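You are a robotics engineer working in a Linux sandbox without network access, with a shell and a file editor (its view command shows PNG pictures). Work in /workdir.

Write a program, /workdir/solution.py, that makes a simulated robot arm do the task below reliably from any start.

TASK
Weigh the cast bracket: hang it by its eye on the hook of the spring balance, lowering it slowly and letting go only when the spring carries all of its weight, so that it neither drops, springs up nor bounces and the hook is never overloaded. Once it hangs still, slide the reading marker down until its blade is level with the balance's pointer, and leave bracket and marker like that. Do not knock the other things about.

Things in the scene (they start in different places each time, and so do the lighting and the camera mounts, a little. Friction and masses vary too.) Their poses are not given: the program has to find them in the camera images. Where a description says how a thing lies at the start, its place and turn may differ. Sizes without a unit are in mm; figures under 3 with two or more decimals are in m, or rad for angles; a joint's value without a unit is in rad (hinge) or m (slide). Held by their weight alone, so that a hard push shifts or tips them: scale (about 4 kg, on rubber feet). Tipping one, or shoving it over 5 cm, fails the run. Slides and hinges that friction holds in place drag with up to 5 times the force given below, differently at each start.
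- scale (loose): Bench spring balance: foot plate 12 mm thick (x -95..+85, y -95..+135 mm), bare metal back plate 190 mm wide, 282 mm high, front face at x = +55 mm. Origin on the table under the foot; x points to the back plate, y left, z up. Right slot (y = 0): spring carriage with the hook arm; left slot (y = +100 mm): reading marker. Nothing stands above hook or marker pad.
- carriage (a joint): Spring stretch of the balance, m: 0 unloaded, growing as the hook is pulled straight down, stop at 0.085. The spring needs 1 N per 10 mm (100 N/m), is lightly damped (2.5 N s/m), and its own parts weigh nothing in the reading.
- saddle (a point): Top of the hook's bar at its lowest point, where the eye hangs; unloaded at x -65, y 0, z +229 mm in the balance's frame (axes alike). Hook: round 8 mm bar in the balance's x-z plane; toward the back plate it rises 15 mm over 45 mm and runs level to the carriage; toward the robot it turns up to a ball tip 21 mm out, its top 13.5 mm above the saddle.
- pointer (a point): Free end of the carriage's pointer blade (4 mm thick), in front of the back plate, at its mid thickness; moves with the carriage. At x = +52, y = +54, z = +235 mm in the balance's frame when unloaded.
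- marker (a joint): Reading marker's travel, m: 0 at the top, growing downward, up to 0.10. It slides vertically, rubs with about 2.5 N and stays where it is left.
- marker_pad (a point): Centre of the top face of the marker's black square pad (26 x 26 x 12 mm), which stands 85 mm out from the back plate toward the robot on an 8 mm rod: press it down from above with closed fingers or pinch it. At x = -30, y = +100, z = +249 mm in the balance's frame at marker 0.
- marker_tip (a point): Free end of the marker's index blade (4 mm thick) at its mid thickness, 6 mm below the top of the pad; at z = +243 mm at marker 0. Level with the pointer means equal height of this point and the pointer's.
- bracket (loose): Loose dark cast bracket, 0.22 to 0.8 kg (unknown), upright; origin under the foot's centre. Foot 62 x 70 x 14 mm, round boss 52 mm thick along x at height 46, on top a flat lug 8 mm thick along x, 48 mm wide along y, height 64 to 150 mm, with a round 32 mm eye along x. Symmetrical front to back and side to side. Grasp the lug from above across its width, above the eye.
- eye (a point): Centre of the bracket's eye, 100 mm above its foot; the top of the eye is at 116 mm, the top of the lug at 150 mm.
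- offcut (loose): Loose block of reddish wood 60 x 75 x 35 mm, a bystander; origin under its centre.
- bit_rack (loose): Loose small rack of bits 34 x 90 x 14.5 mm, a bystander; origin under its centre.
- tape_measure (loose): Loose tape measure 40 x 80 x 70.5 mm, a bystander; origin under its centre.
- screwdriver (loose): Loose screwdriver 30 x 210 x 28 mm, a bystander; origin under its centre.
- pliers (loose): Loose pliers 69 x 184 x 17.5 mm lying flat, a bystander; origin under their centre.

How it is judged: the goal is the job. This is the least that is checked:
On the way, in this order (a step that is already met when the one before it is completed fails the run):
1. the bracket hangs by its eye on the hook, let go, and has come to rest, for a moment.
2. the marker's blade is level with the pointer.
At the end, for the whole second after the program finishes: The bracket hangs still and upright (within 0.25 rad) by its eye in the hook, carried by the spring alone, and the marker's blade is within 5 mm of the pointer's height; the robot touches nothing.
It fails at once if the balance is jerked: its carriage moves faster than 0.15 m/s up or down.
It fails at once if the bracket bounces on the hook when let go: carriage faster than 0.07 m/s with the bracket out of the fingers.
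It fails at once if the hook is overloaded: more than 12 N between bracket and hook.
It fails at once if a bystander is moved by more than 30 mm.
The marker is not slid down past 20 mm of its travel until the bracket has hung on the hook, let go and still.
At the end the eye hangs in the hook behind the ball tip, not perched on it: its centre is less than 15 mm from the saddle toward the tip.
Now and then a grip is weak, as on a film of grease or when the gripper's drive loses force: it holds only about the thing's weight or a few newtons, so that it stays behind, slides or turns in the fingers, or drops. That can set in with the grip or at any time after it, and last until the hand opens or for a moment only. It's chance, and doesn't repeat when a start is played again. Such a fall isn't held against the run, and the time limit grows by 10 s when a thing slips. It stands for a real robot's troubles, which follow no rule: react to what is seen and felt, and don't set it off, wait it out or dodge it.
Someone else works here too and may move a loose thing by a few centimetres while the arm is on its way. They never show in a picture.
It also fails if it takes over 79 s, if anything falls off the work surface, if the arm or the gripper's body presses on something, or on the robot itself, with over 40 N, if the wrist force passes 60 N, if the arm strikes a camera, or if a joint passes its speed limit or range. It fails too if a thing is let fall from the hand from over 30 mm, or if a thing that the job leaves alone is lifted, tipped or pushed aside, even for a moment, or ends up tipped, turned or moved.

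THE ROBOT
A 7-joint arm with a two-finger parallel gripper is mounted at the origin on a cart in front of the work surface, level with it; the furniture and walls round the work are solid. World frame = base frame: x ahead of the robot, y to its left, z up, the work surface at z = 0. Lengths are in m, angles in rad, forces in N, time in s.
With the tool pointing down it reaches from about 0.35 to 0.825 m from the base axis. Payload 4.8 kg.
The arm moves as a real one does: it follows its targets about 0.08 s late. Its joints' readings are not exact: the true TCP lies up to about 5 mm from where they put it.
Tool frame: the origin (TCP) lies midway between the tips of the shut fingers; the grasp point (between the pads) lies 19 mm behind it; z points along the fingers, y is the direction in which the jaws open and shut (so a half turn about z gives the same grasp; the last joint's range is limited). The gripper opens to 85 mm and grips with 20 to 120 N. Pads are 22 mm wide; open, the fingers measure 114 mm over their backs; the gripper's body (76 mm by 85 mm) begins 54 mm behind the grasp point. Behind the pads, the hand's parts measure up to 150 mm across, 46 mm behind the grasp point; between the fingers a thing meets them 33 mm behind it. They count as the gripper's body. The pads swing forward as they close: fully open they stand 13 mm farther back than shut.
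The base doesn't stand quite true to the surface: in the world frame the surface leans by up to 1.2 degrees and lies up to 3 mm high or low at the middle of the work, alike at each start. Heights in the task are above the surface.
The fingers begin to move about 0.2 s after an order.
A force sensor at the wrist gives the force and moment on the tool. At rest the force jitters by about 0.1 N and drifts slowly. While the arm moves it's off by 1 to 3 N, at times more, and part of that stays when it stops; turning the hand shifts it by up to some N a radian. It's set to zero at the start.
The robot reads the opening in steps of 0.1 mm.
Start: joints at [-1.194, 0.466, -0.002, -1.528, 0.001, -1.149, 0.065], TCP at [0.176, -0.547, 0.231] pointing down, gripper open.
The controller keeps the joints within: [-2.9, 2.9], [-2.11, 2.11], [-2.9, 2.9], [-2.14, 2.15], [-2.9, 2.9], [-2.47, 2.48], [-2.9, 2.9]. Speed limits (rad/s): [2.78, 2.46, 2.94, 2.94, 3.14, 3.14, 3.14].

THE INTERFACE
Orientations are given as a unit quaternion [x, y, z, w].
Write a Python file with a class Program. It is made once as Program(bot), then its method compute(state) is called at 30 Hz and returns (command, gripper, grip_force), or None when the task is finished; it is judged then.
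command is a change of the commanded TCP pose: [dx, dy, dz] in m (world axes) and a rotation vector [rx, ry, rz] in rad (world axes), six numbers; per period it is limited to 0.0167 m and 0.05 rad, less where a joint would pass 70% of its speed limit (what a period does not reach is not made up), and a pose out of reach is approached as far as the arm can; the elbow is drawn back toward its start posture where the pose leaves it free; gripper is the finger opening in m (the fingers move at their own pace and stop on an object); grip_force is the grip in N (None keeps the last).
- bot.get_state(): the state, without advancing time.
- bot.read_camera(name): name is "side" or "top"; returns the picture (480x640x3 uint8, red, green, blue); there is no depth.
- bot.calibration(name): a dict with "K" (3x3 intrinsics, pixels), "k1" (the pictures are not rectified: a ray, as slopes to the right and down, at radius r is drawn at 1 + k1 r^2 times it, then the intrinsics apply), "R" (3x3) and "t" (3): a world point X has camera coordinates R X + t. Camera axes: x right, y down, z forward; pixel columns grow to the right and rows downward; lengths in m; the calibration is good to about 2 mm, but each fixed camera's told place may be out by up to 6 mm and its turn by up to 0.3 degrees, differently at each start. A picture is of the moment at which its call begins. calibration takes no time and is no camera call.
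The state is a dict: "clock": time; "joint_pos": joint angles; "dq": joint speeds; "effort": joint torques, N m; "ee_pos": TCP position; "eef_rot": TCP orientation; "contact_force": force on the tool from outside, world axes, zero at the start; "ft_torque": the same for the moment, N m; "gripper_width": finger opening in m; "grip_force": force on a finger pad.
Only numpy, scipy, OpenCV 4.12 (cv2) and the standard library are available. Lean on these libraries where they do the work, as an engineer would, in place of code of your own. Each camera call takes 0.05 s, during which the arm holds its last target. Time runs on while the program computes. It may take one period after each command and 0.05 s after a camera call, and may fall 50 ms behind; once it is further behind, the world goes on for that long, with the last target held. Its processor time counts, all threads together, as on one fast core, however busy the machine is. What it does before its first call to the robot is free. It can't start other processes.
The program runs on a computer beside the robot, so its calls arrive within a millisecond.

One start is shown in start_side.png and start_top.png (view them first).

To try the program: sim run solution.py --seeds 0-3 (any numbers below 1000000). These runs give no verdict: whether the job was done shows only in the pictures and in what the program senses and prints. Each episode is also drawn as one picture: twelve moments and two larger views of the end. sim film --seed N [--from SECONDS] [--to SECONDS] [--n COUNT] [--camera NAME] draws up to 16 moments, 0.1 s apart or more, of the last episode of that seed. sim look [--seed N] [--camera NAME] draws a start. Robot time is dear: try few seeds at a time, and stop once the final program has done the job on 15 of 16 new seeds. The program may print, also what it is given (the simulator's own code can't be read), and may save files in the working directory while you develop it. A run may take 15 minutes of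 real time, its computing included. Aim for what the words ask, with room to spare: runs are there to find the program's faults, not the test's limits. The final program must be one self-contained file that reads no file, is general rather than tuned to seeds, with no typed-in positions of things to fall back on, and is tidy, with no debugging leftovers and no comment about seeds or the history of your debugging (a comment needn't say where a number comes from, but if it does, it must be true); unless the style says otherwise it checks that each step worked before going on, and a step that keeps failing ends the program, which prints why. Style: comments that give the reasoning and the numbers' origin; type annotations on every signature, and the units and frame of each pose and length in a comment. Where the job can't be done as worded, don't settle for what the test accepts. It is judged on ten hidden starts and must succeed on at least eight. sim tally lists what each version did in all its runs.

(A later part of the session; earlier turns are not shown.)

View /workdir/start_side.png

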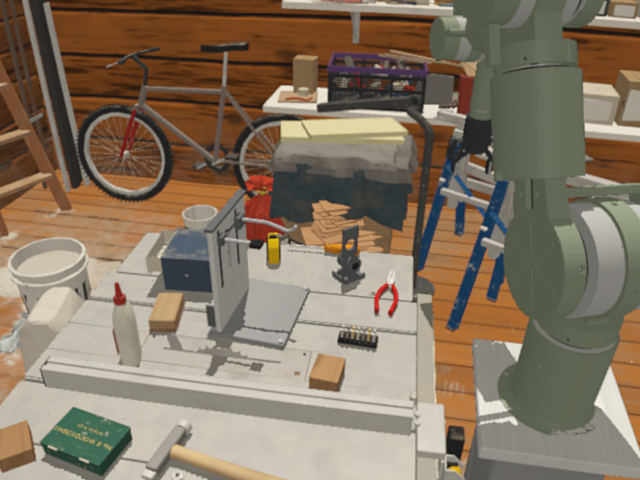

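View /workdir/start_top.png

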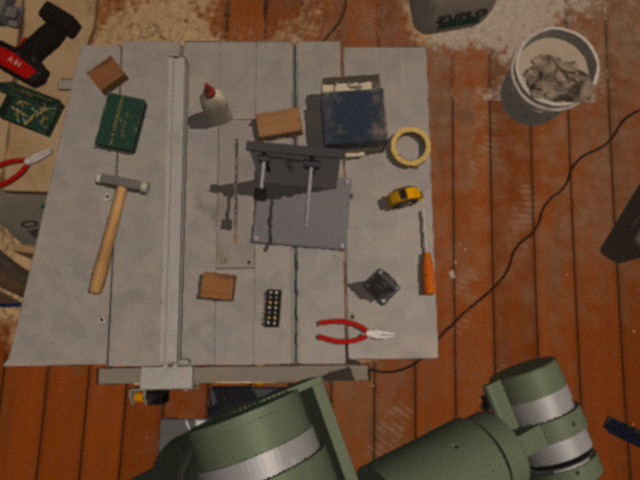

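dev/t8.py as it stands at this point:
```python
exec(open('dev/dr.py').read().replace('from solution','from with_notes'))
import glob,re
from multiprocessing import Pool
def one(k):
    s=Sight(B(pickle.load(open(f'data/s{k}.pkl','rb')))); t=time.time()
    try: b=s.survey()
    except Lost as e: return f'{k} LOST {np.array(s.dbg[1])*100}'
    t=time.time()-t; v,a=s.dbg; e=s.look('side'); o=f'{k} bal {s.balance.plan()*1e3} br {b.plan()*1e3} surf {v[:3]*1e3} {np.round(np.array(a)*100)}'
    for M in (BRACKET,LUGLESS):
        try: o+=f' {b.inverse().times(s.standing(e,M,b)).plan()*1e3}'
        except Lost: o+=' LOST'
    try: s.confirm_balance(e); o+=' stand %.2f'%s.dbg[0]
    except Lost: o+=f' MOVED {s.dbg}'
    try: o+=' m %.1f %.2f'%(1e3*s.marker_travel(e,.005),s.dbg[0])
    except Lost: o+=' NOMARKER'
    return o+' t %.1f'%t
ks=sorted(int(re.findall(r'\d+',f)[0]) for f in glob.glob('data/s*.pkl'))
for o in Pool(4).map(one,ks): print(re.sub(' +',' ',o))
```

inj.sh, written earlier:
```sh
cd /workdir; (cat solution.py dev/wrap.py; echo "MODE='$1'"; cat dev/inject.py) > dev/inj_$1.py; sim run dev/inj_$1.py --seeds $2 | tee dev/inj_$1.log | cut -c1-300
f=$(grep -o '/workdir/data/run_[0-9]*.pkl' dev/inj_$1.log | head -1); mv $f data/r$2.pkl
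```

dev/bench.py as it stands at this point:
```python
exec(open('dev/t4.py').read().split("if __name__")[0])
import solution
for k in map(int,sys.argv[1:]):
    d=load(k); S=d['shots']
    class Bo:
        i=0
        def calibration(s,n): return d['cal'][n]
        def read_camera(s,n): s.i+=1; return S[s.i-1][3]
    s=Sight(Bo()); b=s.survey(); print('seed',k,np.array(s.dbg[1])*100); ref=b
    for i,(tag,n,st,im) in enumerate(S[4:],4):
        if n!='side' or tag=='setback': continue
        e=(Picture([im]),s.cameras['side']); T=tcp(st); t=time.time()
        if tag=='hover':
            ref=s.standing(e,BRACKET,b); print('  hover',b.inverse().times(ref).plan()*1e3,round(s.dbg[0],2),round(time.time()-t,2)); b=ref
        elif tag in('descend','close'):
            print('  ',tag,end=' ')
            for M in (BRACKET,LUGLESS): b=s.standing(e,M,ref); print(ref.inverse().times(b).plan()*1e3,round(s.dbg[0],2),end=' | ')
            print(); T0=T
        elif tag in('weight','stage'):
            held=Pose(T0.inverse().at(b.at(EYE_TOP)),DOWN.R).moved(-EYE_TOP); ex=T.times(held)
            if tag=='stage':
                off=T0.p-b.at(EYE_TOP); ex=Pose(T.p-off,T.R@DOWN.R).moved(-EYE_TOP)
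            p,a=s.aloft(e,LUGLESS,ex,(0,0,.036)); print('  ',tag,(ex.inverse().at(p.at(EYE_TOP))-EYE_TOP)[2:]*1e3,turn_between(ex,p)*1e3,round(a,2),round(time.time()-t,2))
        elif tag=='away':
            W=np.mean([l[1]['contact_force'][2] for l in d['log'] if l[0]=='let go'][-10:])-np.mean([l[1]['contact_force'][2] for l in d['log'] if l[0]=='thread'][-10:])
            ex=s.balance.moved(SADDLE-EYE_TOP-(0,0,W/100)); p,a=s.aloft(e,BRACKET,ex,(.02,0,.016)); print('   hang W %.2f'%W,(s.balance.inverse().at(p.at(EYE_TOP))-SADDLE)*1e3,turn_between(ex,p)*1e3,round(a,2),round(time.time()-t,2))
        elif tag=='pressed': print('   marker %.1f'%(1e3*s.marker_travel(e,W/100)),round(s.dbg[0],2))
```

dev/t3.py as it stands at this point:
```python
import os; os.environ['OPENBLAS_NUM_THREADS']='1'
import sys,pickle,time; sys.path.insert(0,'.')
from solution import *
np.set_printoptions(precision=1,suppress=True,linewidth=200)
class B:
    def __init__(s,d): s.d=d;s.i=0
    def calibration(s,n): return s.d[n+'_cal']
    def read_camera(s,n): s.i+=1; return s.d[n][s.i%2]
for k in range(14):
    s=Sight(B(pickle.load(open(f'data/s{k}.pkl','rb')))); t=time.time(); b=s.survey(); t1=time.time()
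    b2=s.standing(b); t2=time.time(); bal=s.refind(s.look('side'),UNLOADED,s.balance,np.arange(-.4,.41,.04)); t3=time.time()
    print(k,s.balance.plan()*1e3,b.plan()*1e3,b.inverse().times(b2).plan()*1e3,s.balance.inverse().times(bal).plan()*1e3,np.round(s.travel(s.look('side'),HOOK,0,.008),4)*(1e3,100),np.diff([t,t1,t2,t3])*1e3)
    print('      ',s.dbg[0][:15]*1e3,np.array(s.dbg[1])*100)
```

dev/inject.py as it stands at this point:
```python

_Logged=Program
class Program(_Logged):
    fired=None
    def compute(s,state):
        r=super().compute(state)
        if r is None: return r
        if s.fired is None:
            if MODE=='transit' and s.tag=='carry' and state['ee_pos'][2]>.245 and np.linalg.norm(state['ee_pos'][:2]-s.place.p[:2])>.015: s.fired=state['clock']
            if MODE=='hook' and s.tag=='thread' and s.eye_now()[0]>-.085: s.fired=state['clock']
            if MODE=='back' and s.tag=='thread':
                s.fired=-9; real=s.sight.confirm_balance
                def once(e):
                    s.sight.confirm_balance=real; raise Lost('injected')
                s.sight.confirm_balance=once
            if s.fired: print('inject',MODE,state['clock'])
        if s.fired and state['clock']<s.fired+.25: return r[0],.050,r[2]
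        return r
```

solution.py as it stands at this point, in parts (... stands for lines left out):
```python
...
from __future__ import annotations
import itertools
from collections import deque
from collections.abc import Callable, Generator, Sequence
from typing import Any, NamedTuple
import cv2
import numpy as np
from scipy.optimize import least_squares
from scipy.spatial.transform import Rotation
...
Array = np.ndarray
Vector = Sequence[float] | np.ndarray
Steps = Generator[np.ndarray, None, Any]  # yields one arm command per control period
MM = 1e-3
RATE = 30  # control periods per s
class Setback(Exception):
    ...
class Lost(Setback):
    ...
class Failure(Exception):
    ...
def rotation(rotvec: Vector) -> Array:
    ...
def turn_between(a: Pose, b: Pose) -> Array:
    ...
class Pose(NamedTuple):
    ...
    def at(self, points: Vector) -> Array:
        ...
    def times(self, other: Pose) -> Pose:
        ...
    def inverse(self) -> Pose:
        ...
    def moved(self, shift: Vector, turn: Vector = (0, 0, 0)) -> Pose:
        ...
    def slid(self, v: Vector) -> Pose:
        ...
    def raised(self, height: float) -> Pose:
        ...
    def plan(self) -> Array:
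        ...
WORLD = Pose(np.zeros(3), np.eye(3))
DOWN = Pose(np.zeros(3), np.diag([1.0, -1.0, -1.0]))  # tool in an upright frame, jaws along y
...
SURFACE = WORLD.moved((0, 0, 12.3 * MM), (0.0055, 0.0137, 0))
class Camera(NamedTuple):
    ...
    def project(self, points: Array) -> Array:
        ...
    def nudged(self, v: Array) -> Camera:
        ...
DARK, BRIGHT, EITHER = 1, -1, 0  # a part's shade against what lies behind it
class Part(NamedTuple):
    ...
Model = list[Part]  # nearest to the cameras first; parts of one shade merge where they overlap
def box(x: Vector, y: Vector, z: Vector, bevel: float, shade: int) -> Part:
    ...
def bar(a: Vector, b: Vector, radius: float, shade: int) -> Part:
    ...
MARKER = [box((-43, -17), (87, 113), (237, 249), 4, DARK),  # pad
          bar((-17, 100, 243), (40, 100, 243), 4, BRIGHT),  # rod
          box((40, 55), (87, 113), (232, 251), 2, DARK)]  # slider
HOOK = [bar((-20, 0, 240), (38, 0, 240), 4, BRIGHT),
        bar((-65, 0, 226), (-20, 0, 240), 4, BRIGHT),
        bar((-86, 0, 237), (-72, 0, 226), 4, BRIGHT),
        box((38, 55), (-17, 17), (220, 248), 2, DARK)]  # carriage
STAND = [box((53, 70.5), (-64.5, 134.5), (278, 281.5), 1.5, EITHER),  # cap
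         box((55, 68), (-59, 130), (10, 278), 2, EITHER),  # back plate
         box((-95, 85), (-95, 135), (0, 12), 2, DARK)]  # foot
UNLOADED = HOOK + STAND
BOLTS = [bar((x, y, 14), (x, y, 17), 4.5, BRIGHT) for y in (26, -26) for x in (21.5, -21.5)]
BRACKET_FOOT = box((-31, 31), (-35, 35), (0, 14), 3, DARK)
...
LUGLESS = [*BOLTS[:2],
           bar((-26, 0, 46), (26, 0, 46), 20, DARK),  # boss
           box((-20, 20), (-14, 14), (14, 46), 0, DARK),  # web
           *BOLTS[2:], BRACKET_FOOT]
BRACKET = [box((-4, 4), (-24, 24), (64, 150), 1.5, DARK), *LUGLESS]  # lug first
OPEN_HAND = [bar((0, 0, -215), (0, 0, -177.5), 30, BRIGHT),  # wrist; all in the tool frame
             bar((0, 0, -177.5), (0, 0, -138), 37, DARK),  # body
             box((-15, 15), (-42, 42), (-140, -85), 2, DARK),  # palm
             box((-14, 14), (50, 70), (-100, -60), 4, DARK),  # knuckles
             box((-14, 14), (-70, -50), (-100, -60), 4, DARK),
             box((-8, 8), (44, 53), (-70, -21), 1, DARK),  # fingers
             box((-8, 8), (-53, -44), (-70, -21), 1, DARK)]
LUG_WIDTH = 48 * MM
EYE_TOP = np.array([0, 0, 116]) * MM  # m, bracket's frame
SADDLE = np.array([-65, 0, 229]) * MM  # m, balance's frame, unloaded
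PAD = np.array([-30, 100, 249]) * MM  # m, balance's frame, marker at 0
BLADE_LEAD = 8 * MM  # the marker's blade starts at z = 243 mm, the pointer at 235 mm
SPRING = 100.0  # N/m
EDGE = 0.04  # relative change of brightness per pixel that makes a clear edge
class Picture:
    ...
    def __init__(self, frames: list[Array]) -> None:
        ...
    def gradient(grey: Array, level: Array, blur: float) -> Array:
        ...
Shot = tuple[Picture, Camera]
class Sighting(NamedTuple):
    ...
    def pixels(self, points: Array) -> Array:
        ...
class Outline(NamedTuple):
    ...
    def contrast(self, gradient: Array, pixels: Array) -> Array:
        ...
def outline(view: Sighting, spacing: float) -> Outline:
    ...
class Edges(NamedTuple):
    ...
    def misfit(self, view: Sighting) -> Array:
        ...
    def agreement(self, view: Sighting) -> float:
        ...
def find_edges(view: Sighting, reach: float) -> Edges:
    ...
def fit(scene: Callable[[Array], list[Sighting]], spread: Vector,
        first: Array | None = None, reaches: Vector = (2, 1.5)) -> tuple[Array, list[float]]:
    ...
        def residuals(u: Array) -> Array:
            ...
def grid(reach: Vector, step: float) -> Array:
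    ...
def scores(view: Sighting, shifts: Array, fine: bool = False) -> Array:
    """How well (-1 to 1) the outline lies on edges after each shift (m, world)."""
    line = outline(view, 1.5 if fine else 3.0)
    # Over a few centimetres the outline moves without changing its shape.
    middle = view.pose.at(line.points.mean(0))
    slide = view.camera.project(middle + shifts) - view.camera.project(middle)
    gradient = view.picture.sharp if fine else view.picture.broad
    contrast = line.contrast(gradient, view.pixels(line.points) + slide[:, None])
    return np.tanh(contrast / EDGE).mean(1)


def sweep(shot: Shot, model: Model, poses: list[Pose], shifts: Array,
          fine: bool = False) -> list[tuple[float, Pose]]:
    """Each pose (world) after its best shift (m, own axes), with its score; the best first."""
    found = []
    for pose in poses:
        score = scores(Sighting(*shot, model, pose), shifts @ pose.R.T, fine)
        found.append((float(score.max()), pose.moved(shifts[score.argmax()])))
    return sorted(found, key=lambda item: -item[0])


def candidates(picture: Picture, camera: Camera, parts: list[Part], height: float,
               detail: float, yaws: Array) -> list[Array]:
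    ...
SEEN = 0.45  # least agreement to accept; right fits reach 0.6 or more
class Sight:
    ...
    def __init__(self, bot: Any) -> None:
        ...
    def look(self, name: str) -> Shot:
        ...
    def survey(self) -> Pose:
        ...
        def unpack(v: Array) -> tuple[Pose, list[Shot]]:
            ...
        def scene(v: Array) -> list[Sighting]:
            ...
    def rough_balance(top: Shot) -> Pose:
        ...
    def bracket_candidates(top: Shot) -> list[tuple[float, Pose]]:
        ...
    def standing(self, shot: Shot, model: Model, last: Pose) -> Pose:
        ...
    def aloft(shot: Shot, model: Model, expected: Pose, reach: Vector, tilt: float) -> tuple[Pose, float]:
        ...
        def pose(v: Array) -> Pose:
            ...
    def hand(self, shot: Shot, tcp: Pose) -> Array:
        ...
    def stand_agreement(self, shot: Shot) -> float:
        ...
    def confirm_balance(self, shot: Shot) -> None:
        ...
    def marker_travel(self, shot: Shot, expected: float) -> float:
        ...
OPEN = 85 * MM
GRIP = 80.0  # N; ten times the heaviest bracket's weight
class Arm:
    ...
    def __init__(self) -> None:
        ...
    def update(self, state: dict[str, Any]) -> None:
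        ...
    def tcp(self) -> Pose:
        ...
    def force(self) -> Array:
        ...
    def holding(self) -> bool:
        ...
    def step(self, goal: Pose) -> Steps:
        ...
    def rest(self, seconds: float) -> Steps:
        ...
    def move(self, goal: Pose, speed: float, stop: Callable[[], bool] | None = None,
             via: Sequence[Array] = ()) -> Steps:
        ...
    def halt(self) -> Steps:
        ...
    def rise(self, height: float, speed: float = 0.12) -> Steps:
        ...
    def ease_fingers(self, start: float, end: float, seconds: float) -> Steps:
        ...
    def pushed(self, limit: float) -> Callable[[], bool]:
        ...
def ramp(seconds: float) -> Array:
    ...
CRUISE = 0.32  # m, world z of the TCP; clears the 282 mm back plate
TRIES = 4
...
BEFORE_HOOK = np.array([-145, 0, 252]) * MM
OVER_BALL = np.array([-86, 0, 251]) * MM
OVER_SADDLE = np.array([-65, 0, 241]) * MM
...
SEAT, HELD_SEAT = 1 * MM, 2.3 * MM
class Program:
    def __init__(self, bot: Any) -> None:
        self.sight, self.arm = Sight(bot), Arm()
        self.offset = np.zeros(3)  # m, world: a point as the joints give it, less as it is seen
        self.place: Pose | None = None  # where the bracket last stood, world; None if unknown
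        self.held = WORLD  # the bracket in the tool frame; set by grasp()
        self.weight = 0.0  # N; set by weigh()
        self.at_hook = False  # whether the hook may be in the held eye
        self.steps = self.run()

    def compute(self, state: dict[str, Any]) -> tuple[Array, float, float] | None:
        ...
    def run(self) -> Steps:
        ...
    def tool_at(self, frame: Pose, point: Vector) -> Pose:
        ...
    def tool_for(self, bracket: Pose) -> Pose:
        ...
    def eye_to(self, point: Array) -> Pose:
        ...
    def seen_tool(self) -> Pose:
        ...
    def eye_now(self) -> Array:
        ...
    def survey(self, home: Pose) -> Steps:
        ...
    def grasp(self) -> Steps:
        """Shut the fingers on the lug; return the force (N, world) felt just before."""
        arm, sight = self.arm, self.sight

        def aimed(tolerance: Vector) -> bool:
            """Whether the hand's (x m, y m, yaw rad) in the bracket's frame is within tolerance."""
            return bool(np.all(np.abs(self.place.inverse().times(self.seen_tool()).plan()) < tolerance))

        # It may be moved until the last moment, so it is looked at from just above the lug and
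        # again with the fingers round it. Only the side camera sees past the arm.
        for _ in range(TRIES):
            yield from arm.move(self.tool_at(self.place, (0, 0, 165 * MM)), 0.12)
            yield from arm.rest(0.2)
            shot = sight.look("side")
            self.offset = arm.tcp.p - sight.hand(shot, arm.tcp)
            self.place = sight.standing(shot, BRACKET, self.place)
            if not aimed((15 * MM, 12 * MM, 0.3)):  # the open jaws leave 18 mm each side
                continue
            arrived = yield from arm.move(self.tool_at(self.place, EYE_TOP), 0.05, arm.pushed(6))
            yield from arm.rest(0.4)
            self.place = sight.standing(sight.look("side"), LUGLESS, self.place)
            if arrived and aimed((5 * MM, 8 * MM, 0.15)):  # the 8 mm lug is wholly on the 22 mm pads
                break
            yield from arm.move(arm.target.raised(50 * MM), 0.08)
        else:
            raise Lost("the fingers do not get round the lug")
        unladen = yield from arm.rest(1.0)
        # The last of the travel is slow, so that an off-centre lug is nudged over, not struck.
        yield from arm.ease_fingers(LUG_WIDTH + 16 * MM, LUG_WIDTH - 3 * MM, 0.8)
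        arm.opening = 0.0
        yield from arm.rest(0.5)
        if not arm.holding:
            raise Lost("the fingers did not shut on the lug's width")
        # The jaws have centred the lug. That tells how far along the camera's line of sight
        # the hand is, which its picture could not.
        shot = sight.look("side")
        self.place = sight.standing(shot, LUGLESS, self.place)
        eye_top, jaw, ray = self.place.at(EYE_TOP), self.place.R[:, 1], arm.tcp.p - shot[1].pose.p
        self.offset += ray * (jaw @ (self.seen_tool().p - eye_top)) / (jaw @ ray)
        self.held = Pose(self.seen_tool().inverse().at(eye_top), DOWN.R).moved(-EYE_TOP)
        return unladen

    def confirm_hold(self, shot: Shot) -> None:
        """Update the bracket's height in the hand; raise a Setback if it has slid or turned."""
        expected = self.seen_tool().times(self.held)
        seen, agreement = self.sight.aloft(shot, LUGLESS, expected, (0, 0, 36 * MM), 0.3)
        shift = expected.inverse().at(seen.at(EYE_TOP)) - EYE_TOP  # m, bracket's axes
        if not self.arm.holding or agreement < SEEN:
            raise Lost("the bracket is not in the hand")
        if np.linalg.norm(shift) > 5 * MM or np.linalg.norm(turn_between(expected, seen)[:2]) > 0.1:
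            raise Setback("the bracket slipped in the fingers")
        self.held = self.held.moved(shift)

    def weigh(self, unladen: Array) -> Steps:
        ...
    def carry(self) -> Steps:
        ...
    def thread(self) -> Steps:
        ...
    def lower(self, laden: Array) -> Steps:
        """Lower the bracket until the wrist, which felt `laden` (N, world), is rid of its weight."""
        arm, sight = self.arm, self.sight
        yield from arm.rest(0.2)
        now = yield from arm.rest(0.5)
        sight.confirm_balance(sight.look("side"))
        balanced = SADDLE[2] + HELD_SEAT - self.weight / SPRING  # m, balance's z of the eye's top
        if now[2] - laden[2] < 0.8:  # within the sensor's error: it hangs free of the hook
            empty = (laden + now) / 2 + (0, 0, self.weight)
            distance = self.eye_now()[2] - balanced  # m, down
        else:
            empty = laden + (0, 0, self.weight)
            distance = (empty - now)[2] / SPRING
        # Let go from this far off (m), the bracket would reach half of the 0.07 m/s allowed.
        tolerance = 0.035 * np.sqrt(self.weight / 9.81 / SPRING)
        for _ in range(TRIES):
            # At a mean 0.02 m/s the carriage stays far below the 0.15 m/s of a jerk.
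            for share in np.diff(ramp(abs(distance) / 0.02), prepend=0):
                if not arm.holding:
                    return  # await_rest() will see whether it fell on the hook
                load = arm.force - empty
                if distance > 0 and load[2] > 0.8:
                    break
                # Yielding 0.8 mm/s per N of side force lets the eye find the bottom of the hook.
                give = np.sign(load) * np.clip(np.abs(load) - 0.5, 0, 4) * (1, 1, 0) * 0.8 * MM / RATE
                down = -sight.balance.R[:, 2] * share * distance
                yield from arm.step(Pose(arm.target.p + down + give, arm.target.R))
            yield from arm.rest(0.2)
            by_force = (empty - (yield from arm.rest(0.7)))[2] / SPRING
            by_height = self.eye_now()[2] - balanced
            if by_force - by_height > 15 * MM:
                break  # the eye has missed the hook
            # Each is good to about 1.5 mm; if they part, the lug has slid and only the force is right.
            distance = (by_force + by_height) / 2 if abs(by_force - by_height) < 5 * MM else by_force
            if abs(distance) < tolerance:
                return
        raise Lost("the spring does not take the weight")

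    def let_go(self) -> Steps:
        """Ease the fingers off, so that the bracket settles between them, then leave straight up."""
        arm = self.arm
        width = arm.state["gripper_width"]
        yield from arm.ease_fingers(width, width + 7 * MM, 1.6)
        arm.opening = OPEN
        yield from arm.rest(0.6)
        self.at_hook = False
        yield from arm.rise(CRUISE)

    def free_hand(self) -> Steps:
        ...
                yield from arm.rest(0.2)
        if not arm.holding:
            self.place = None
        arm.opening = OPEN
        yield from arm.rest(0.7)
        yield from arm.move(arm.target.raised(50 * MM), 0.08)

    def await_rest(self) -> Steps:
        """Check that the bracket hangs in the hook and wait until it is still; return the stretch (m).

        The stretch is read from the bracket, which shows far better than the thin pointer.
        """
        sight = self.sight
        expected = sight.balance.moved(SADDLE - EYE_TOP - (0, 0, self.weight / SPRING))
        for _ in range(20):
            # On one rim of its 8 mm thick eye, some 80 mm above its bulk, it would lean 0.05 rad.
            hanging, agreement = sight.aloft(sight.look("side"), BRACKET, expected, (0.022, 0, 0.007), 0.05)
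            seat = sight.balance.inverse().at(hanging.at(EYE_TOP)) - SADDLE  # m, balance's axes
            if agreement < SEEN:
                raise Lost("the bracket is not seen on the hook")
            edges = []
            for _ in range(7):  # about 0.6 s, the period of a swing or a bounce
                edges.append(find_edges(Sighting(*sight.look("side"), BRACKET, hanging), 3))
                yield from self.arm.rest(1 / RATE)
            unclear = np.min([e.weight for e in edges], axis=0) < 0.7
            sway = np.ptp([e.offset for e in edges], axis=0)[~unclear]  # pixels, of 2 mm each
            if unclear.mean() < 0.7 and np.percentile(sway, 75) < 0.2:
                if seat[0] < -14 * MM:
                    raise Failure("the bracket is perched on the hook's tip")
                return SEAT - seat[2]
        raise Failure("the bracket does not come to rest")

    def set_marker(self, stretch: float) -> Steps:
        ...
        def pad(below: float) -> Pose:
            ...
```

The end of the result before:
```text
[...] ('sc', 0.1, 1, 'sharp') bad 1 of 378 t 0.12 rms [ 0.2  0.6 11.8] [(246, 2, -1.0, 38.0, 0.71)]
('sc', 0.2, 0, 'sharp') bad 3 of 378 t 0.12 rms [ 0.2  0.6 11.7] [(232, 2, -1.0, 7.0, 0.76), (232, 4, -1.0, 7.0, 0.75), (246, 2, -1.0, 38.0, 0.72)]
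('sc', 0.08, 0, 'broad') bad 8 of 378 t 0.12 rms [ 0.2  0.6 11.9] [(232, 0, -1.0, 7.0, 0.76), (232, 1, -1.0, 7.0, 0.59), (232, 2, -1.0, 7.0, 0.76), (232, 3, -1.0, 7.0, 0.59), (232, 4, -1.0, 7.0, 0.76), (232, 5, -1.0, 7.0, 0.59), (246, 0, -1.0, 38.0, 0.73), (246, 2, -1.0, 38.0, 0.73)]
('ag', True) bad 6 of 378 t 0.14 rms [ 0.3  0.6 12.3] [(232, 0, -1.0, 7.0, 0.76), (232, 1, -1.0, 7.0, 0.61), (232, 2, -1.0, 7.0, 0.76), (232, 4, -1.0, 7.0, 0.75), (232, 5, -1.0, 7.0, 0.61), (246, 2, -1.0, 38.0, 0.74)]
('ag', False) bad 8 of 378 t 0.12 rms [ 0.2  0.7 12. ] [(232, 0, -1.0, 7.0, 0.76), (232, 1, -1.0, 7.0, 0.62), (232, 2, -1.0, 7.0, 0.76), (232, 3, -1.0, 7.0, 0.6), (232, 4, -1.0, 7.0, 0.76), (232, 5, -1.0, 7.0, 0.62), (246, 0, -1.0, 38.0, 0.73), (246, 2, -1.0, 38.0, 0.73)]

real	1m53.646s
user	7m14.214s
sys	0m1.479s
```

```bash
cd /workdir && export OMP_NUM_THREADS=1 OPENBLAS_NUM_THREADS=1
sed -i 's/from solution import/from with_notes import/; s/^import solution$//' dev/t4.py dev/bench.py; head -8 dev/t4.py
python3 - <<'E'
s=open('dev/bench.py').read()
s=s.replace("s.aloft(e,LUGLESS,ex,(0,0,.036))","s.aloft(e,LUGLESS,ex,(0,0,.036),.3)").replace("s.aloft(e,BRACKET,ex,(.02,0,.016))","s.aloft(e,BRACKET,ex,(.022,0,.007),.05)")
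open('dev/bench.py','w').write(s)
E
PYTHONPATH=dev python3 dev/bench.py 3 4 5 6 7 8 9 10 11 21 23 24 25 > /tmp/b0.txt 2>&1; tail -30 /tmp/b0.txt
python3 - <<'E'
s=open('dev/with_notes.py').read()
old=s[s.index("    gradient = view.picture.sharp if fine"):s.index("def sweep(")]
new='''    pixels = view.pixels(line.points) + slide[:, None]
    if not fine:
        return np.tanh(line.contrast(view.picture.broad, pixels) / EDGE).mean(1)
    # Close up, strong edges must outweigh faint ones such as the table's grooves, and the
    # reversed fringe that the camera draws beside a strong edge must not count against it.
    return np.tanh(np.maximum(line.contrast(view.picture.sharp, pixels), 0) / (2.5 * EDGE)).mean(1)


'''
s=s.replace(old,new).replace('"""How well (-1 to 1) the outline','"""How well (up to 1) the outline')
open('dev/with_notes.py','w').write(s)
E
PYTHONPATH=dev python3 dev/bench.py 3 4 5 6 7 8 9 10 11 21 23 24 25 > /tmp/b1.txt 2>&1; diff <(sed 's/ [0-9.]*$//' /tmp/b0.txt) <(sed 's/ [0-9.]*$//' /tmp/b1.txt) | head -120
```

```text
exec(open('dev/show.py').read())
def mk(d):
    s=Sight.__new__(Sight); s.balance=d['bal']; s.cameras=d['cam']; return s
def eye(d,i): return (Picture([d['shots'][i][3]]),d['cam'][d['shots'][i][1]])
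def tcp(st): return Pose(st['ee_pos'],Rotation.from_quat(st['eef_rot']).as_matrix())
if __name__=='__main__':
  rows=[]
  for k in (3,4,5,6,7):
Traceback (most recent call last):
  File "/workdir/dev/bench.py", line 1, in <module>
    exec(open('dev/t4.py').read().split("if __name__")[0])
    ~~~~^^^^^^^^^^^^^^^^^^^^^^^^^^^^^^^^^^^^^^^^^^^^^^^^^^
  File "<string>", line 1, in <module>
  File "<string>", line 1, in <module>
  File "<string>", line 3, in <module>
  File "/workdir/solution.py", line 18, in <module>
    import cv2
ModuleNotFoundError: No module named 'cv2'
```

```bash
cd /workdir && echo "PP=$PYTHONPATH"; export OMP_NUM_THREADS=1 OPENBLAS_NUM_THREADS=1; head -4 dev/show.py dev/t1.py 2>/dev/null; grep -l "from solution" dev/*.py | tr '\n' ' '
```

```text
==> dev/show.py <==
exec(open('dev/dr.py').read())
from plot import plot
def load(k):
    d=pickle.load(open(f'data/r{k}.pkl','rb')); d['bal']=Pose(*d['balance']); d['cam']={n:Camera(c[0],c[1],Pose(*c[2])) for n,c in d['cams'].items()}; return d

==> dev/t1.py <==
import os; os.environ['OPENBLAS_NUM_THREADS']='1'
import sys,pickle; sys.path.insert(0,'dev')
from vis import *
np.set_printoptions(precision=1,suppress=True,linewidth=200)
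dev/dr.py dev/t10.py dev/t3.py dev/t8.py
```

```bash
cd /workdir && export OMP_NUM_THREADS=1 OPENBLAS_NUM_THREADS=1; sed -i 's/from solution import/from with_notes import/' dev/dr.py
python3 dev/bench.py 3 4 5 6 7 8 9 10 11 21 23 24 25 > /tmp/b1.txt 2>&1; cat /tmp/b1.txt
```

```bash
cd /workdir && export OMP_NUM_THREADS=1 OPENBLAS_NUM_THREADS=1; python3 dev/t8.py | sed 's/bal.*surf \[[^]]*\]//' 
```

```text
seed 3 [ 87.7  81.6  98.  100. ]
  hover [-15.9  19.4   8.3] 0.99 0.13
  hover [ 0.  -0.2  2.5] 0.97 0.13
   descend [ 0.2 -0.  -4.6] 0.85 | [  0.   -0.1 -16. ] 0.94 | 
   close [ 0.6  4.1 -2.1] 0.82 | [ 0.5  4.  -7.7] 0.96 | 
   stage [-1.] [-0.4 10.2 -0.2] 0.88 0.04
   hang W 6.52 [  0.2   0.  -63.2] [-0.5 16.9  5. ] 0.97 0.03
   marker 57.4 0.68
   marker 67.5 0.68
seed 4 [77.9 81.4 93.8 98.5]
  hover [ 0.2 -0.5 13.1] 0.99 0.13
   descend [ 0.3 -0.3 -6.4] 0.86 | [ 0.2 -0.4 -8.9] 0.93 | 
   close [ 0.8 -2.2 -4.4] 0.82 | [  0.7  -2.3 -10.9] 0.94 | 
   weight [0.1] [1.9 6.5 4.1] 0.94 0.04
   stage [0.3] [ 2.2 12.5  3. ] 0.84 0.05
  hover [-0.5  1.   8.7] 0.99 0.13
   descend [ 0.1 -0.1 -1.4] 0.88 | [ 0.2 -0.3 -4.3] 0.9 | 
   close [ 0.3 -3.3 13. ] 0.8 | [ 0.4 -3.2  8.8] 0.91 | 
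   weight [0.4] [1.5 5.2 4.4] 0.94 0.04
   stage [0.6] [ 2.1 10.9  9. ] 0.83 0.04
   hang W 7.73 [ -0.3   0.  -75.6] [-1.  -5.7  7.1] 0.87 0.03
   marker 68.1 0.79
   marker 85.4 0.79
seed 5 [78.6 84.8 86.1 87.7]
  hover [-0.1 -0.3 19.5] 0.92 0.14
   descend [ 0.2 -0.2  1.6] 0.92 | [ -0.2  -0.9 -39.6] 0.87 | 
   close [  0.6  -0.5 -12.4] 0.79 | [  0.2  -0.8 -31.7] 0.84 | 
   weight [0.1] [ -0.8  -0.7 -17.3] 0.87 0.04
   stage [1.2] [-0.2 -1.9 -1.3] 0.83 0.04
   hang W 7.60 [ -0.3   0.  -72.1] [ 0.2  3.  -6.7] 0.92 0.03
   marker 67.0 0.72
   marker 81.7 0.72
seed 6 [83.9 87.6 96.1 98.5]
  hover [ 0.3  0.2 14.2] 0.93 0.13
   descend [ 0.3 -0.1 -4.5] 0.84 | [  0.4  -0.1 -14.1] 0.96 | 
   close [ 0.4  0.9 -2. ] 0.81 | [  0.3   0.8 -10.3] 0.94 | 
   weight [0.] [  0.1   2.7 -11.2] 0.95 0.04
   stage [-1.] [  1.7  50.  -24.7] 0.87 0.04
   hang W 7.18 [ -0.9   0.  -68.2] [  0.6  20.2 -31.2] 0.95 0.03
   marker 61.3 0.81
   marker 78.0 0.81
seed 7 [ 70.5  76.1  94.9 100. ]
  hover [ -0.3  -0.2 -19.6] 0.96 0.12
   descend [ 0.  -0.1 -1.6] 0.91 | [-0.2 -0.   8.5] 0.93 | 
   close [-0.3 -1.6  5.3] 0.8 | [-0.5 -1.5  4.9] 0.92 | 
   weight [-0.1] [ 2.  -2.6 22.6] 0.91 0.04
   stage [-0.9] [ 1.3  5.7 34.6] 0.81 0.04
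   hang W 5.08 [  0.5  -0.  -50.1] [ 2.1  7.5 56.7] 0.89 0.03
   marker 44.6 0.7
   marker 60.2 0.73
seed 8 [84.9 91.3 97.3 94.4]
  hover [ 8.7 12.9  6.6] 0.84 0.14
  hover [0.  0.3 5.5] 0.85 0.14
   descend [ 0.  -0.3 -1.2] 0.76 | [ 0.  -0.5 -1.6] 0.82 | 
  hover [-0.   0.5  1.2] 0.85 0.14
   descend [ 0.  -0.4 -0.1] 0.75 | [-0.  -0.6 -0.1] 0.84 | 
   close [ 0.3  8.1 13. ] 0.82 | [ 0.4  8.2 17.7] 0.96 | 
   weight [0.1] [0.1 8.3 2.9] 0.96 0.04
   stage [0.] [  0.8  -8.6 -16.8] 0.97 0.04
   hang W 6.62 [ -0.2   0.  -67.1] [ 0.9 -6.6  7.7] 0.99 0.03
   marker 61.6 0.87
   marker 75.1 0.92
seed 9 [73.6 86.5 94.4 98.6]
  hover [-17.7 -12.9   9.9] 0.96 0.14
  hover [-0.1  0.2  3.3] 0.92 0.14
   descend [ 0.3 -0.4 -9.1] 0.83 | [ 0.6 -0.3  0.6] 0.89 | 
   close [  0.7  -1.5 -14. ] 0.78 | [  1.   -1.6 -10.1] 0.88 | 
   weight [-0.8] [ -1.1 -11.  -36.7] 0.89 0.04
   stage [-0.8] [  2.6 -23.3 -32.5] 0.92 0.04
   hang W 7.82 [  0.6   0.  -76.4] [  0.6  -6.7 -36.7] 0.71 0.03
   marker 71.7 0.86
   marker 83.8 0.89
   marker 85.8 0.86
seed 10 [85.3 86.6 96.6 90. ]
  hover [ 0.2 -1.1  1.3] 0.91 0.12
  hover [ 0.  -0.6  2.1] 0.91 0.12
   descend [ 0.  -0.3 -5.5] 0.76 | [ 0.  -0.3 -9.5] 0.95 | 
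   close [ 0.  -5.3 18.5] 0.68 | [-0.  -5.1  9.2] 0.81 | 
   weight [0.2] [-0.   3.6  6.5] 0.81 0.04
   stage [0.2] [ 2.2 14.9  4.1] 0.86 0.04
   hang W 7.16 [  0.4   0.  -68. ] [ 1.   7.8 -7.9] 0.91 0.03
   marker 60.1 0.82
   marker 77.1 0.84
seed 11 [78.2 70.1 84.3 82.7]
  hover [ 0.1 -0.7  4. ] 0.83 0.15
   descend [ 0.  -0.3  6.4] 0.73 | [ 0.  -0.4  8.8] 0.75 | 
   close [ 0.5 -0.4 -1. ] 0.68 | [ 0.6 -0.5  5.3] 0.74 | 
   weight [-1.4] [-0.1 -1.   0.5] 0.89 0.04
  hover [-0.5  1.5 37.1] 0.82 0.15
   descend [ 0.1 -0.2  3.4] 0.73 | [-0.  -0.4  2.5] 0.75 | 
  hover [ 0.   0.4 -2.4] 0.82 0.15
   descend [ 0.  -0.2  4.7] 0.74 | [-0.  -0.4  2.8] 0.76 | 
  hover [ 0.1  0.3 -3.2] 0.82 0.14
   descend [-0.  -0.1  5.1] 0.74 | [-0.1 -0.3  3.1] 0.76 | 
  hover [ 0.   0.4 -1.9] 0.82 0.14
   descend [ 0.  -0.1  3.6] 0.74 | [-0.  -0.4  2.3] 0.76 | 
  hover [ 0.   0.5 -3.4] 0.81 0.15
   descend [ 0.1 -0.2  5.3] 0.74 | [-0.  -0.5  4.1] 0.76 | 
  hover [ 0.   0.4 -4.4] 0.82 0.15
   descend [ 0.  -0.1  7.8] 0.77 | [-0.  -0.4  3.7] 0.76 | 
   close [  1.2 -10.7  19.8] 0.82 | [  1.3 -10.7  23.8] 0.92 | 
   weight [0.1] [ 0.2  3.7 -0.7] 0.81 0.04
   stage [-1.9] [ -2.5 -13.5   6.3] 0.85 0.04
   hang W 2.98 [ -4.6  -0.  -28.3] [ -8.2 -42.9  34.5] 0.72 0.03
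   marker 23.5 0.8
   marker 38.7 0.8
seed 21 [80.9 82.7 88.5 86.9]
  hover [ 0.3 -0.3  9.8] 0.88 0.13
   descend [-0. -0. 19.] 0.84 | [ 0.3 -0.1  7.1] 0.77 | 
   close [0.4 0.3 6.4] 0.78 | [0.4 0.2 2. ] 0.85 | 
   weight [0.7] [ 2.5  3.4 -8.2] 0.83 0.04
   stage [0.] [ -2.6 -15.6  -1.9] 0.8 0.04
   hang W 0.15 [-13.7   0.    7.1] [ 8.1 48.3  6.9] 0.22 0.03
Traceback (most recent call last):
  File "/workdir/dev/bench.py", line 27, in <module>
    elif tag=='pressed': print('   marker %.1f'%(1e3*s.marker_travel(e,W/100)),round(s.dbg[0],2))
                                                     ~~~~~~~~~~~~~~~^^^^^^^^^
  File "/workdir/dev/with_notes.py", line 502, in marker_travel
    raise Lost("the marker is not to be seen")
with_notes.Lost: the marker is not to be seen
```

```text
0  [79. 80. 81. 89.] [-0. -0.8 -5.3] [-0.1 -0.9 -9.8] stand 1.00 m 1.0 0.76 t 1.2
1  [78. 82. 96. 97.] [ -0. 0.1 -11.2] [ -0.1 -0.1 -17.4] stand 1.00 m 8.9 0.70 t 1.1
2  [81. 74. 94. 88.] [ 0.2 -0.3 9. ] [ 0.3 -0.4 3.5] stand 1.00 m 7.0 0.74 t 1.1
3  [ 87. 81. 98. 100.] [-0.1 0.3 13.9] [-0. -0.1 6.6] stand 1.00 m 7.1 0.74 t 1.1
4  [78. 82. 94. 98.] [ 0.2 -0.4 13.1] [ 0.1 -0.6 3.7] stand 1.00 m 8.5 0.72 t 1.1
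5  [78. 84. 86. 86.] [-0.1 0. 14.1] [ -0.6 -0.3 -25.5] stand 1.00 m 10.0 0.69 t 1.1
6  [85. 87. 96. 98.] [0.1 0.2 4.9] [0.3 0. 6.7] stand 1.00 m 10.3 0.79 t 1.0
7  [ 70. 77. 96. 100.] [ 0.1 0.5 -16.9] [ -0.1 -0.1 -13.6] stand 1.00 m 5.3 0.67 t 1.1
8  [84. 92. 97. 94.] [ 0.3 0.1 13.2] [ 0.3 -0.2 17.9] stand 1.00 m 2.8 0.68 t 1.2
9  [73. 87. 94. 99.] [ 0.1 -0.4 4. ] [ 0.3 -0.6 10.6] stand 1.00 m 8.3 0.89 t 1.2
10  [85. 87. 95. 88.] [ 0. -0.4 1. ] [ 0. -0.6 3.4] stand 1.00 m 8.5 0.78 t 1.1
11  [78. 71. 84. 83.] [ 0.1 -0.5 2.4] [ 0.2 -1. 12. ] stand 1.00 m 2.5 0.82 t 1.2
12  [ 74. 80. 89. 100.] [ 0.1 -0.4 12.6] [ 0.1 -0.4 -3.9] stand 1.00 m 3.5 0.80 t 1.1
13  [ 84. 90. 81. 100.] [ 0.4 -0.8 13.7] [ 0.3 -0.7 -1. ] stand 1.00 m 4.7 0.74 t 1.2
111  [ 75. 82. 98. 100.] [ 0. -0.1 -8.7] [-0.1 -0.1 2.6] stand 1.00 m 3.7 0.89 t 1.1
200  [85. 88. 97. 97.] [ 0.2 -0.2 7.9] [ 0.2 -0.7 -7.1] stand 1.00 m 8.9 0.72 t 1.1
201  [ 77. 91. 100. 100.] [-0.1 0.6 5.9] [-0.3 -0.1 0.4] stand 1.00 m 0.6 0.75 t 1.0
202  [83. 83. 86. 87.] [ 0.2 0.9 -16.3] [ 0.4 1. -19.9] stand 1.00 m 3.9 0.82 t 1.0
203  [78. 69. 66. 94.] [-0. 0.4 -3. ] [ -0.2 0.3 -17.6] stand 1.00 m 8.8 0.78 t 1.1
204  [78. 74. 89. 85.] [ 0.1 -0.4 2.5] [ 0.1 -0.6 19.2] stand 1.00 m 2.9 0.82 t 1.1
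205  [ 81. 76. 100. 90.] [ 0.4 -0.6 2. ] [ 0.4 -0.8 6. ] stand 1.00 m 7.9 0.90 t 1.1
206  [84. 79. 91. 96.] [-0.1 0.4 -6.3] [ 0.6 0.2 -1.1] stand 1.00 m 1.5 0.70 t 1.1
207  [80. 72. 96. 95.] [ 0. 0.5 15.2] [ 0. -0.1 -0.6] stand 1.00 m 6.8 0.80 t 1.1
208  [78. 80. 85. 95.] [ 0.1 0.3 -19.2] [ 0.2 0.3 -31.9] stand 1.00 m 3.7 0.75 t 1.1
209  [81. 82. 95. 98.] [ 0.1 0.6 -6.2] [ -0.2 -0.1 -13.4] stand 1.00 m 3.9 0.82 t 1.1
210  [ 75. 89. 89. 100.] [-0.5 0.6 5.2] [-0.5 0.9 23.7] stand 1.00 m 9.8 0.80 t 1.1
211  [71. 78. 94. 91.] [-0.1 0.2 -4.1] [ -0.2 -0. -12. ] stand 1.00 m 7.0 0.78 t 1.1
212  [80. 78. 92. 78.] [ 0.3 -2.7 -0.1] [ 0.3 -3.1 6. ] stand 1.00 m 6.6 0.74 t 1.1
213  [81. 82. 94. 92.] [0.1 0. 2.7] [-0. -0.2 -0.7] stand 1.00 m 3.6 0.74 t 1.1
214  [79. 87. 95. 91.] [-0.2 0.3 9.3] [-0.2 0.3 30.1] stand 1.00 m 7.2 0.76 t 1.1
215  [81. 84. 92. 87.] [ 0. -0.6 3.5] [ 0.5 -1.3 -2.2] stand 1.00 m 6.0 0.95 t 1.1
216  [86. 89. 86. 97.] [-0.7 1.1 1.9] [-0.1 1.2 15.1] stand 1.00 m 6.7 0.79 t 1.1
217  [ 81. 86. 82. 100.] [ -0. 0.2 -11.5] [-0.1 -0.1 -4.7] stand 1.00 m 8.3 0.78 t 1.1
218  [77. 78. 98. 90.] [-0.3 0.8 4.9] [-0.4 0.4 -3.9] stand 1.00 m 9.0 0.88 t 1.1
219  [87. 88. 98. 93.] [-0.1 0.3 8.3] [ 0. 0.1 10. ] stand 1.00 m 9.0 0.71 t 1.1
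220  [87. 91. 95. 97.] [ 0.1 0.1 -7.5] [-0.4 0.3 -7.4] stand 1.00 m 4.0 0.88 t 1.1
221  [ 81. 89. 100. 93.] [-0. 0. 5.3] [ 0.3 -0.2 17. ] stand 1.00 m 3.3 0.71 t 1.1
222  [75. 84. 97. 96.] [0.1 0.5 5.3] [ 0.1 -0.2 -6.8] stand 1.00 m 1.1 0.84 t 1.1
223  [72. 62. 90. 91.] [ 0.1 0.1 -18.3] [ 0.4 -0.3 -37.4] stand 1.00 m 6.6 0.80 t 1.1
224  [ 86. 82. 89. 100.] [ 0.1 0.1 -9.5] [ 0.1 -0.3 -15.4] stand 1.00 m 5.9 0.80 t 1.1
225  [ 82. 82. 100. 99.] [ 0.1 -0.3 -11.5] [-0. -1.1 -0.3] stand 1.00 m 5.7 0.75 t 1.1
226  [88. 91. 95. 78.] [-0. 0. 3.] [ 0.2 -0.1 10.9] stand 1.00 m 2.0 0.63 t 1.1
227  [83. 89. 96. 95.] [-0.2 -0.4 -1.9] [-0.2 -0.8 1.2] stand 1.00 m 4.6 0.74 t 1.1
228  [86. 84. 87. 90.] [-0.2 -0.4 -3.9] [ -0.3 -0.9 -18.9] stand 1.00 m 1.1 0.75 t 1.2
229  [73. 76. 97. 83.] [-0.2 0.3 0.9] [-0.2 0. -2.6] stand 1.00 m 11.4 0.77 t 1.1
230  [83. 89. 93. 93.] [ 0. -0.2 -17.6] [ -0.4 -0.7 -11.4] stand 1.00 m 5.3 0.74 t 1.1
231  [73. 79. 88. 99.] [ 0.1 0.2 17.8] [-0.6 -0.2 -5.5] stand 1.00 m 4.3 0.75 t 1.1
232  [87. 88. 79. 91.] [ 0. -0.2 7.3] [-0.1 -0.7 -1.6] stand 1.00 m 6.3 0.74 t 1.1
233  [77. 68. 99. 98.] [ 0.3 -0.5 10.9] [ 0.5 -0.8 9.8] stand 1.00 m 6.2 0.84 t 1.1
234  [76. 77. 90. 94.] [ 0.2 -1.2 9.5] [ 0.2 -1.7 9.5] stand 1.00 m 7.4 0.93 t 1.1
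235  [86. 83. 96. 89.] [ 0.1 -0.7 11.6] [ 0.1 -0.9 4.4] stand 1.00 m 2.7 0.76 t 1.1
236  [77. 87. 91. 93.] [-0. -0.8 -7.1] [ 0.3 -1.1 16.3] stand 1.00 m 3.1 0.62 t 1.1
237  [85. 87. 95. 86.] [-0.2 0.1 2.3] [-0.3 -0.1 2.1] stand 1.00 m 3.0 0.84 t 1.1
238  [81. 86. 98. 83.] [ 0.1 -0.1 2.5] [ 0.3 -0.2 4.1] stand 1.00 m 8.3 0.81 t 1.1
239  [79. 78. 87. 88.] [-0.3 0.4 6.3] [-0.3 0.2 -5.8] stand 1.00 m 5.1 0.70 t 1.1
240  [85. 86. 88. 96.] [ 0.2 0.5 -8.1] [ 0.2 -0.6 -8.9] stand 1.00 m 7.0 0.68 t 1.1
241  [83. 68. 91. 96.] [-0.2 -0.2 13.4] [ 0.4 -0.3 18.9] stand 1.00 m 6.9 0.82 t 1.1
242  [85. 87. 95. 96.] [0.2 0.2 9.8] [-0.1 -0.3 6.6] stand 1.00 m 7.1 0.74 t 1.1
243  [82. 81. 82. 94.] [-0.1 -0.6 -6.5] [-0.3 -0.7 2.3] stand 1.00 m 9.9 0.62 t 1.1
244  [84. 87. 92. 93.] [-0.2 0.1 12.7] [ 0. 0.3 25.7] stand 1.00 m 7.9 0.85 t 1.1
245  [85. 82. 97. 90.] [0. 0.1 4.1] [-0.2 -0.2 -3.7] stand 1.00 m 1.9 0.70 t 1.1
246  [ 77. 84. 76. 100.] [ 0. -0.1 15.2] [ -0.3 -0.1 -12.1] stand 1.00 m 1.6 0.79 t 1.1
247  [73. 82. 95. 97.] [-0.2 0.3 -3. ] [ -0.2 0.1 -25.9] stand 1.00 m 9.6 0.78 t 1.1
```

```bash
cd /workdir && python3 - <<'E'
s=open('dev/with_notes.py').read()
old=s[s.index("        self.at_hook = False\n        if arm.holding:\n"):s.index("        if not arm.holding:\n            self.place = None")]
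new='''        self.at_hook = False
        if arm.holding:
            yield from self.put_back()
'''
s=s.replace(old,new)
pb='''    def put_back(self) -> Steps:
        """Lower the held bracket, however far it has slid in the fingers, onto its old place."""
        arm = self.arm
        down = self.tool_for(self.place)
        height = arm.target.p[2] - down.p[2]
        # From 38 mm it is clear even if it has slid by all of the lug's 34 mm on the pads.
        for pose in (down.raised(height), down.raised(min(height, 38 * MM))):
            if arm.holding and np.linalg.norm(pose.p - arm.target.p) > 5 * MM:
                yield from arm.move(pose, 0.12, lambda: not arm.holding)
        yield from arm.rest(0.2)
        seen, agreement = self.seen_in_hand(self.sight.look("side"))
        gap = self.place.inverse().at(seen.at(BRACKET_FOOT.corners))[:, 2].min()  # m, foot to table
        self.note("gap", float(gap), agreement)
        if arm.holding and agreement >= SEEN and gap > 5 * MM:
            yield from arm.move(arm.target.raised(3 * MM - gap), 0.03, arm.pushed(6))
            yield from arm.rest(0.2)
        # The table is hard and the arm follows late, so the rest is felt for at 4 mm/s.
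        touched = arm.pushed(3)
        while arm.holding and not touched() and arm.target.p[2] > down.p[2] - 2 * MM:
            yield from arm.step(arm.target.raised(-4 * MM / RATE))
        yield from arm.halt()
        self.note("put", float(arm.tcp.p[2] - down.p[2]))

'''
s=s.replace("    def await_rest(self)",pb+"    def await_rest(self)")
s=s.replace('''    def confirm_hold(self, shot: Shot) -> None:
        """Update the bracket's height in the hand; raise a Setback if it has slid or turned."""
        expected = self.seen_tool().times(self.held)
        seen, agreement = self.sight.aloft(shot, LUGLESS, expected, (0, 0, 36 * MM), 0.3)
''','''    def seen_in_hand(self, shot: Shot) -> tuple[Pose, float]:
        """Pose (world) and agreement of the held bracket, which may have slid or turned on the pads."""
        return self.sight.aloft(shot, LUGLESS, self.seen_tool().times(self.held), (0, 0, 36 * MM), 0.3)

    def confirm_hold(self, shot: Shot) -> None:
        """Update the bracket's height in the hand; raise a Setback if it has slid or turned."""
        expected = self.seen_tool().times(self.held)
        seen, agreement = self.seen_in_hand(shot)
''')
open('dev/with_notes.py','w').write(s)
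t=open('dev/inject.py').read()
t=t.replace("            if s.fired: print(","""            if MODE=='lift' and s.tag=='lift': s.fired=state['clock']
            if MODE=='lift' and s.tag=='carry' and not hasattr(s,'x'): pass
            if s.fired: print(""")
t=t.replace("        if s.fired and state","""        if MODE=='lift':
            if s.tag=='carry' and not hasattr(s,'x'):
                s.x=1; real=s.confirm_hold
                def once(e):
                    s.confirm_hold=real; raise Setback('injected')
                s.confirm_hold=once
            if s.fired and state['clock']<s.fired+.6: return r[0],.052,r[2]
        if s.fired and state""")
open('dev/inject.py','w').write(t)
E
sed -i 's/cat solution.py/cat dev\/with_notes.py/' dev/inj.sh; bash dev/inj.sh lift 30
```

```text
seed 30: ran (62.83 s, 1.65 s of it while the program computed)
  peaks (forces smoothed over 0.04 s; joint_speed as a share of its limit): {'wrist_N': 37.05, 'joint_speed': 0.25}
  printed:
    /workdir/data/run_1799221030057685554.pkl
    0.0 survey [ 424.8   38.5 -144. ] [ 589.9 -206.9   40. ] [76.3 82.1 92.1 85.3]
    4.8 hand [-1.4 -5.2  0. ] 0.5152
    4.8 seen [-0.2  2.5 -6.1] 0.8860
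    6.4 seen [-3.  -1.4 31.7] 0.8095
    8.8 closed [  0.6   0.  117.2] 0.8095
    inject lift 8.8083
    11.0 weight -17.3686
    11.0 aloft [ -0.4  -0.  -14.8] [  2.8  24.6 -21.3] 0.8434
    Setback: the bracket slipped in the fingers.
    11.3 gap -0.0005 0.8434
    11.5 put 0.0148
    13.5 hand [-1.4 -5.3  0. ] 0.5000
    13.5 seen [ -2.4  -2.1 -17.1] 0.9035
    15.0 seen [ 0.5 -0.2 29.1] 0.7976
    17.4 closed [  1.3   0.2 117.6] 0.7976
    19.6 weight 5.0861
    19.6 aloft [ 0.  -0.  -0.6] [-1.4 -9.5 -2.8] 0.9048
    23.5 balance 0.9953
    Setback: injected.
    26.8 gap 0.0365 0.9157
    29.7 put -0.0005
    31.6 hand [-1.5 -5.5 -0. ] 0.4881
    31.6 seen [ 2.1  1.  -2.4] 0.9043
    33.2 seen [ 0.2 -0.2 28.5] 0.7738
    35.6 closed [  1.4   0.3 117.4] 0.7857
    37.8 weight 5.0154
    37.8 aloft [ 0.  -0.  -0.2] [ -2.1 -11.9  -8. ] 0.9048
    41.7 balance 1.0000
    41.7 aloft [ 0.   0.  -0.5] [  1.1 -27.5 -11.6] 0.7941
    45.0 tare [-3.1  2.5  2.3]
    45.0 lower 0.9623
    49.0 relief -0.0001 0.0000 [-7.4 -7.8 -0.4] [-65.1  -0.4 181.2]
    52.3 hanging [  0.3   0.  -47.1] [ 0.4 -0.5 25.9] 0.9192
    53.0 sway 0.0234 0.0606
    56.9 pressed 0.0461 0.0455
    57.8 read 0.0416 0.8205 0.0145
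    60.0 pressed 0.0600 0.0592
    60.9 read 0.0552 0.8205 0.0009
    60.9 hanging [  0.3  -0.  -47.2] [ 0.4 -1.4 24.9] 0.9192
    61.5 sway 0.0273 0.0505
    Done: the spring is stretched 48.2 mm (4.82 N), the blade is +1.0 mm above the pointer.
seed 30 drawn, picture: /workdir/pics/film_101_30.png
1 run
```

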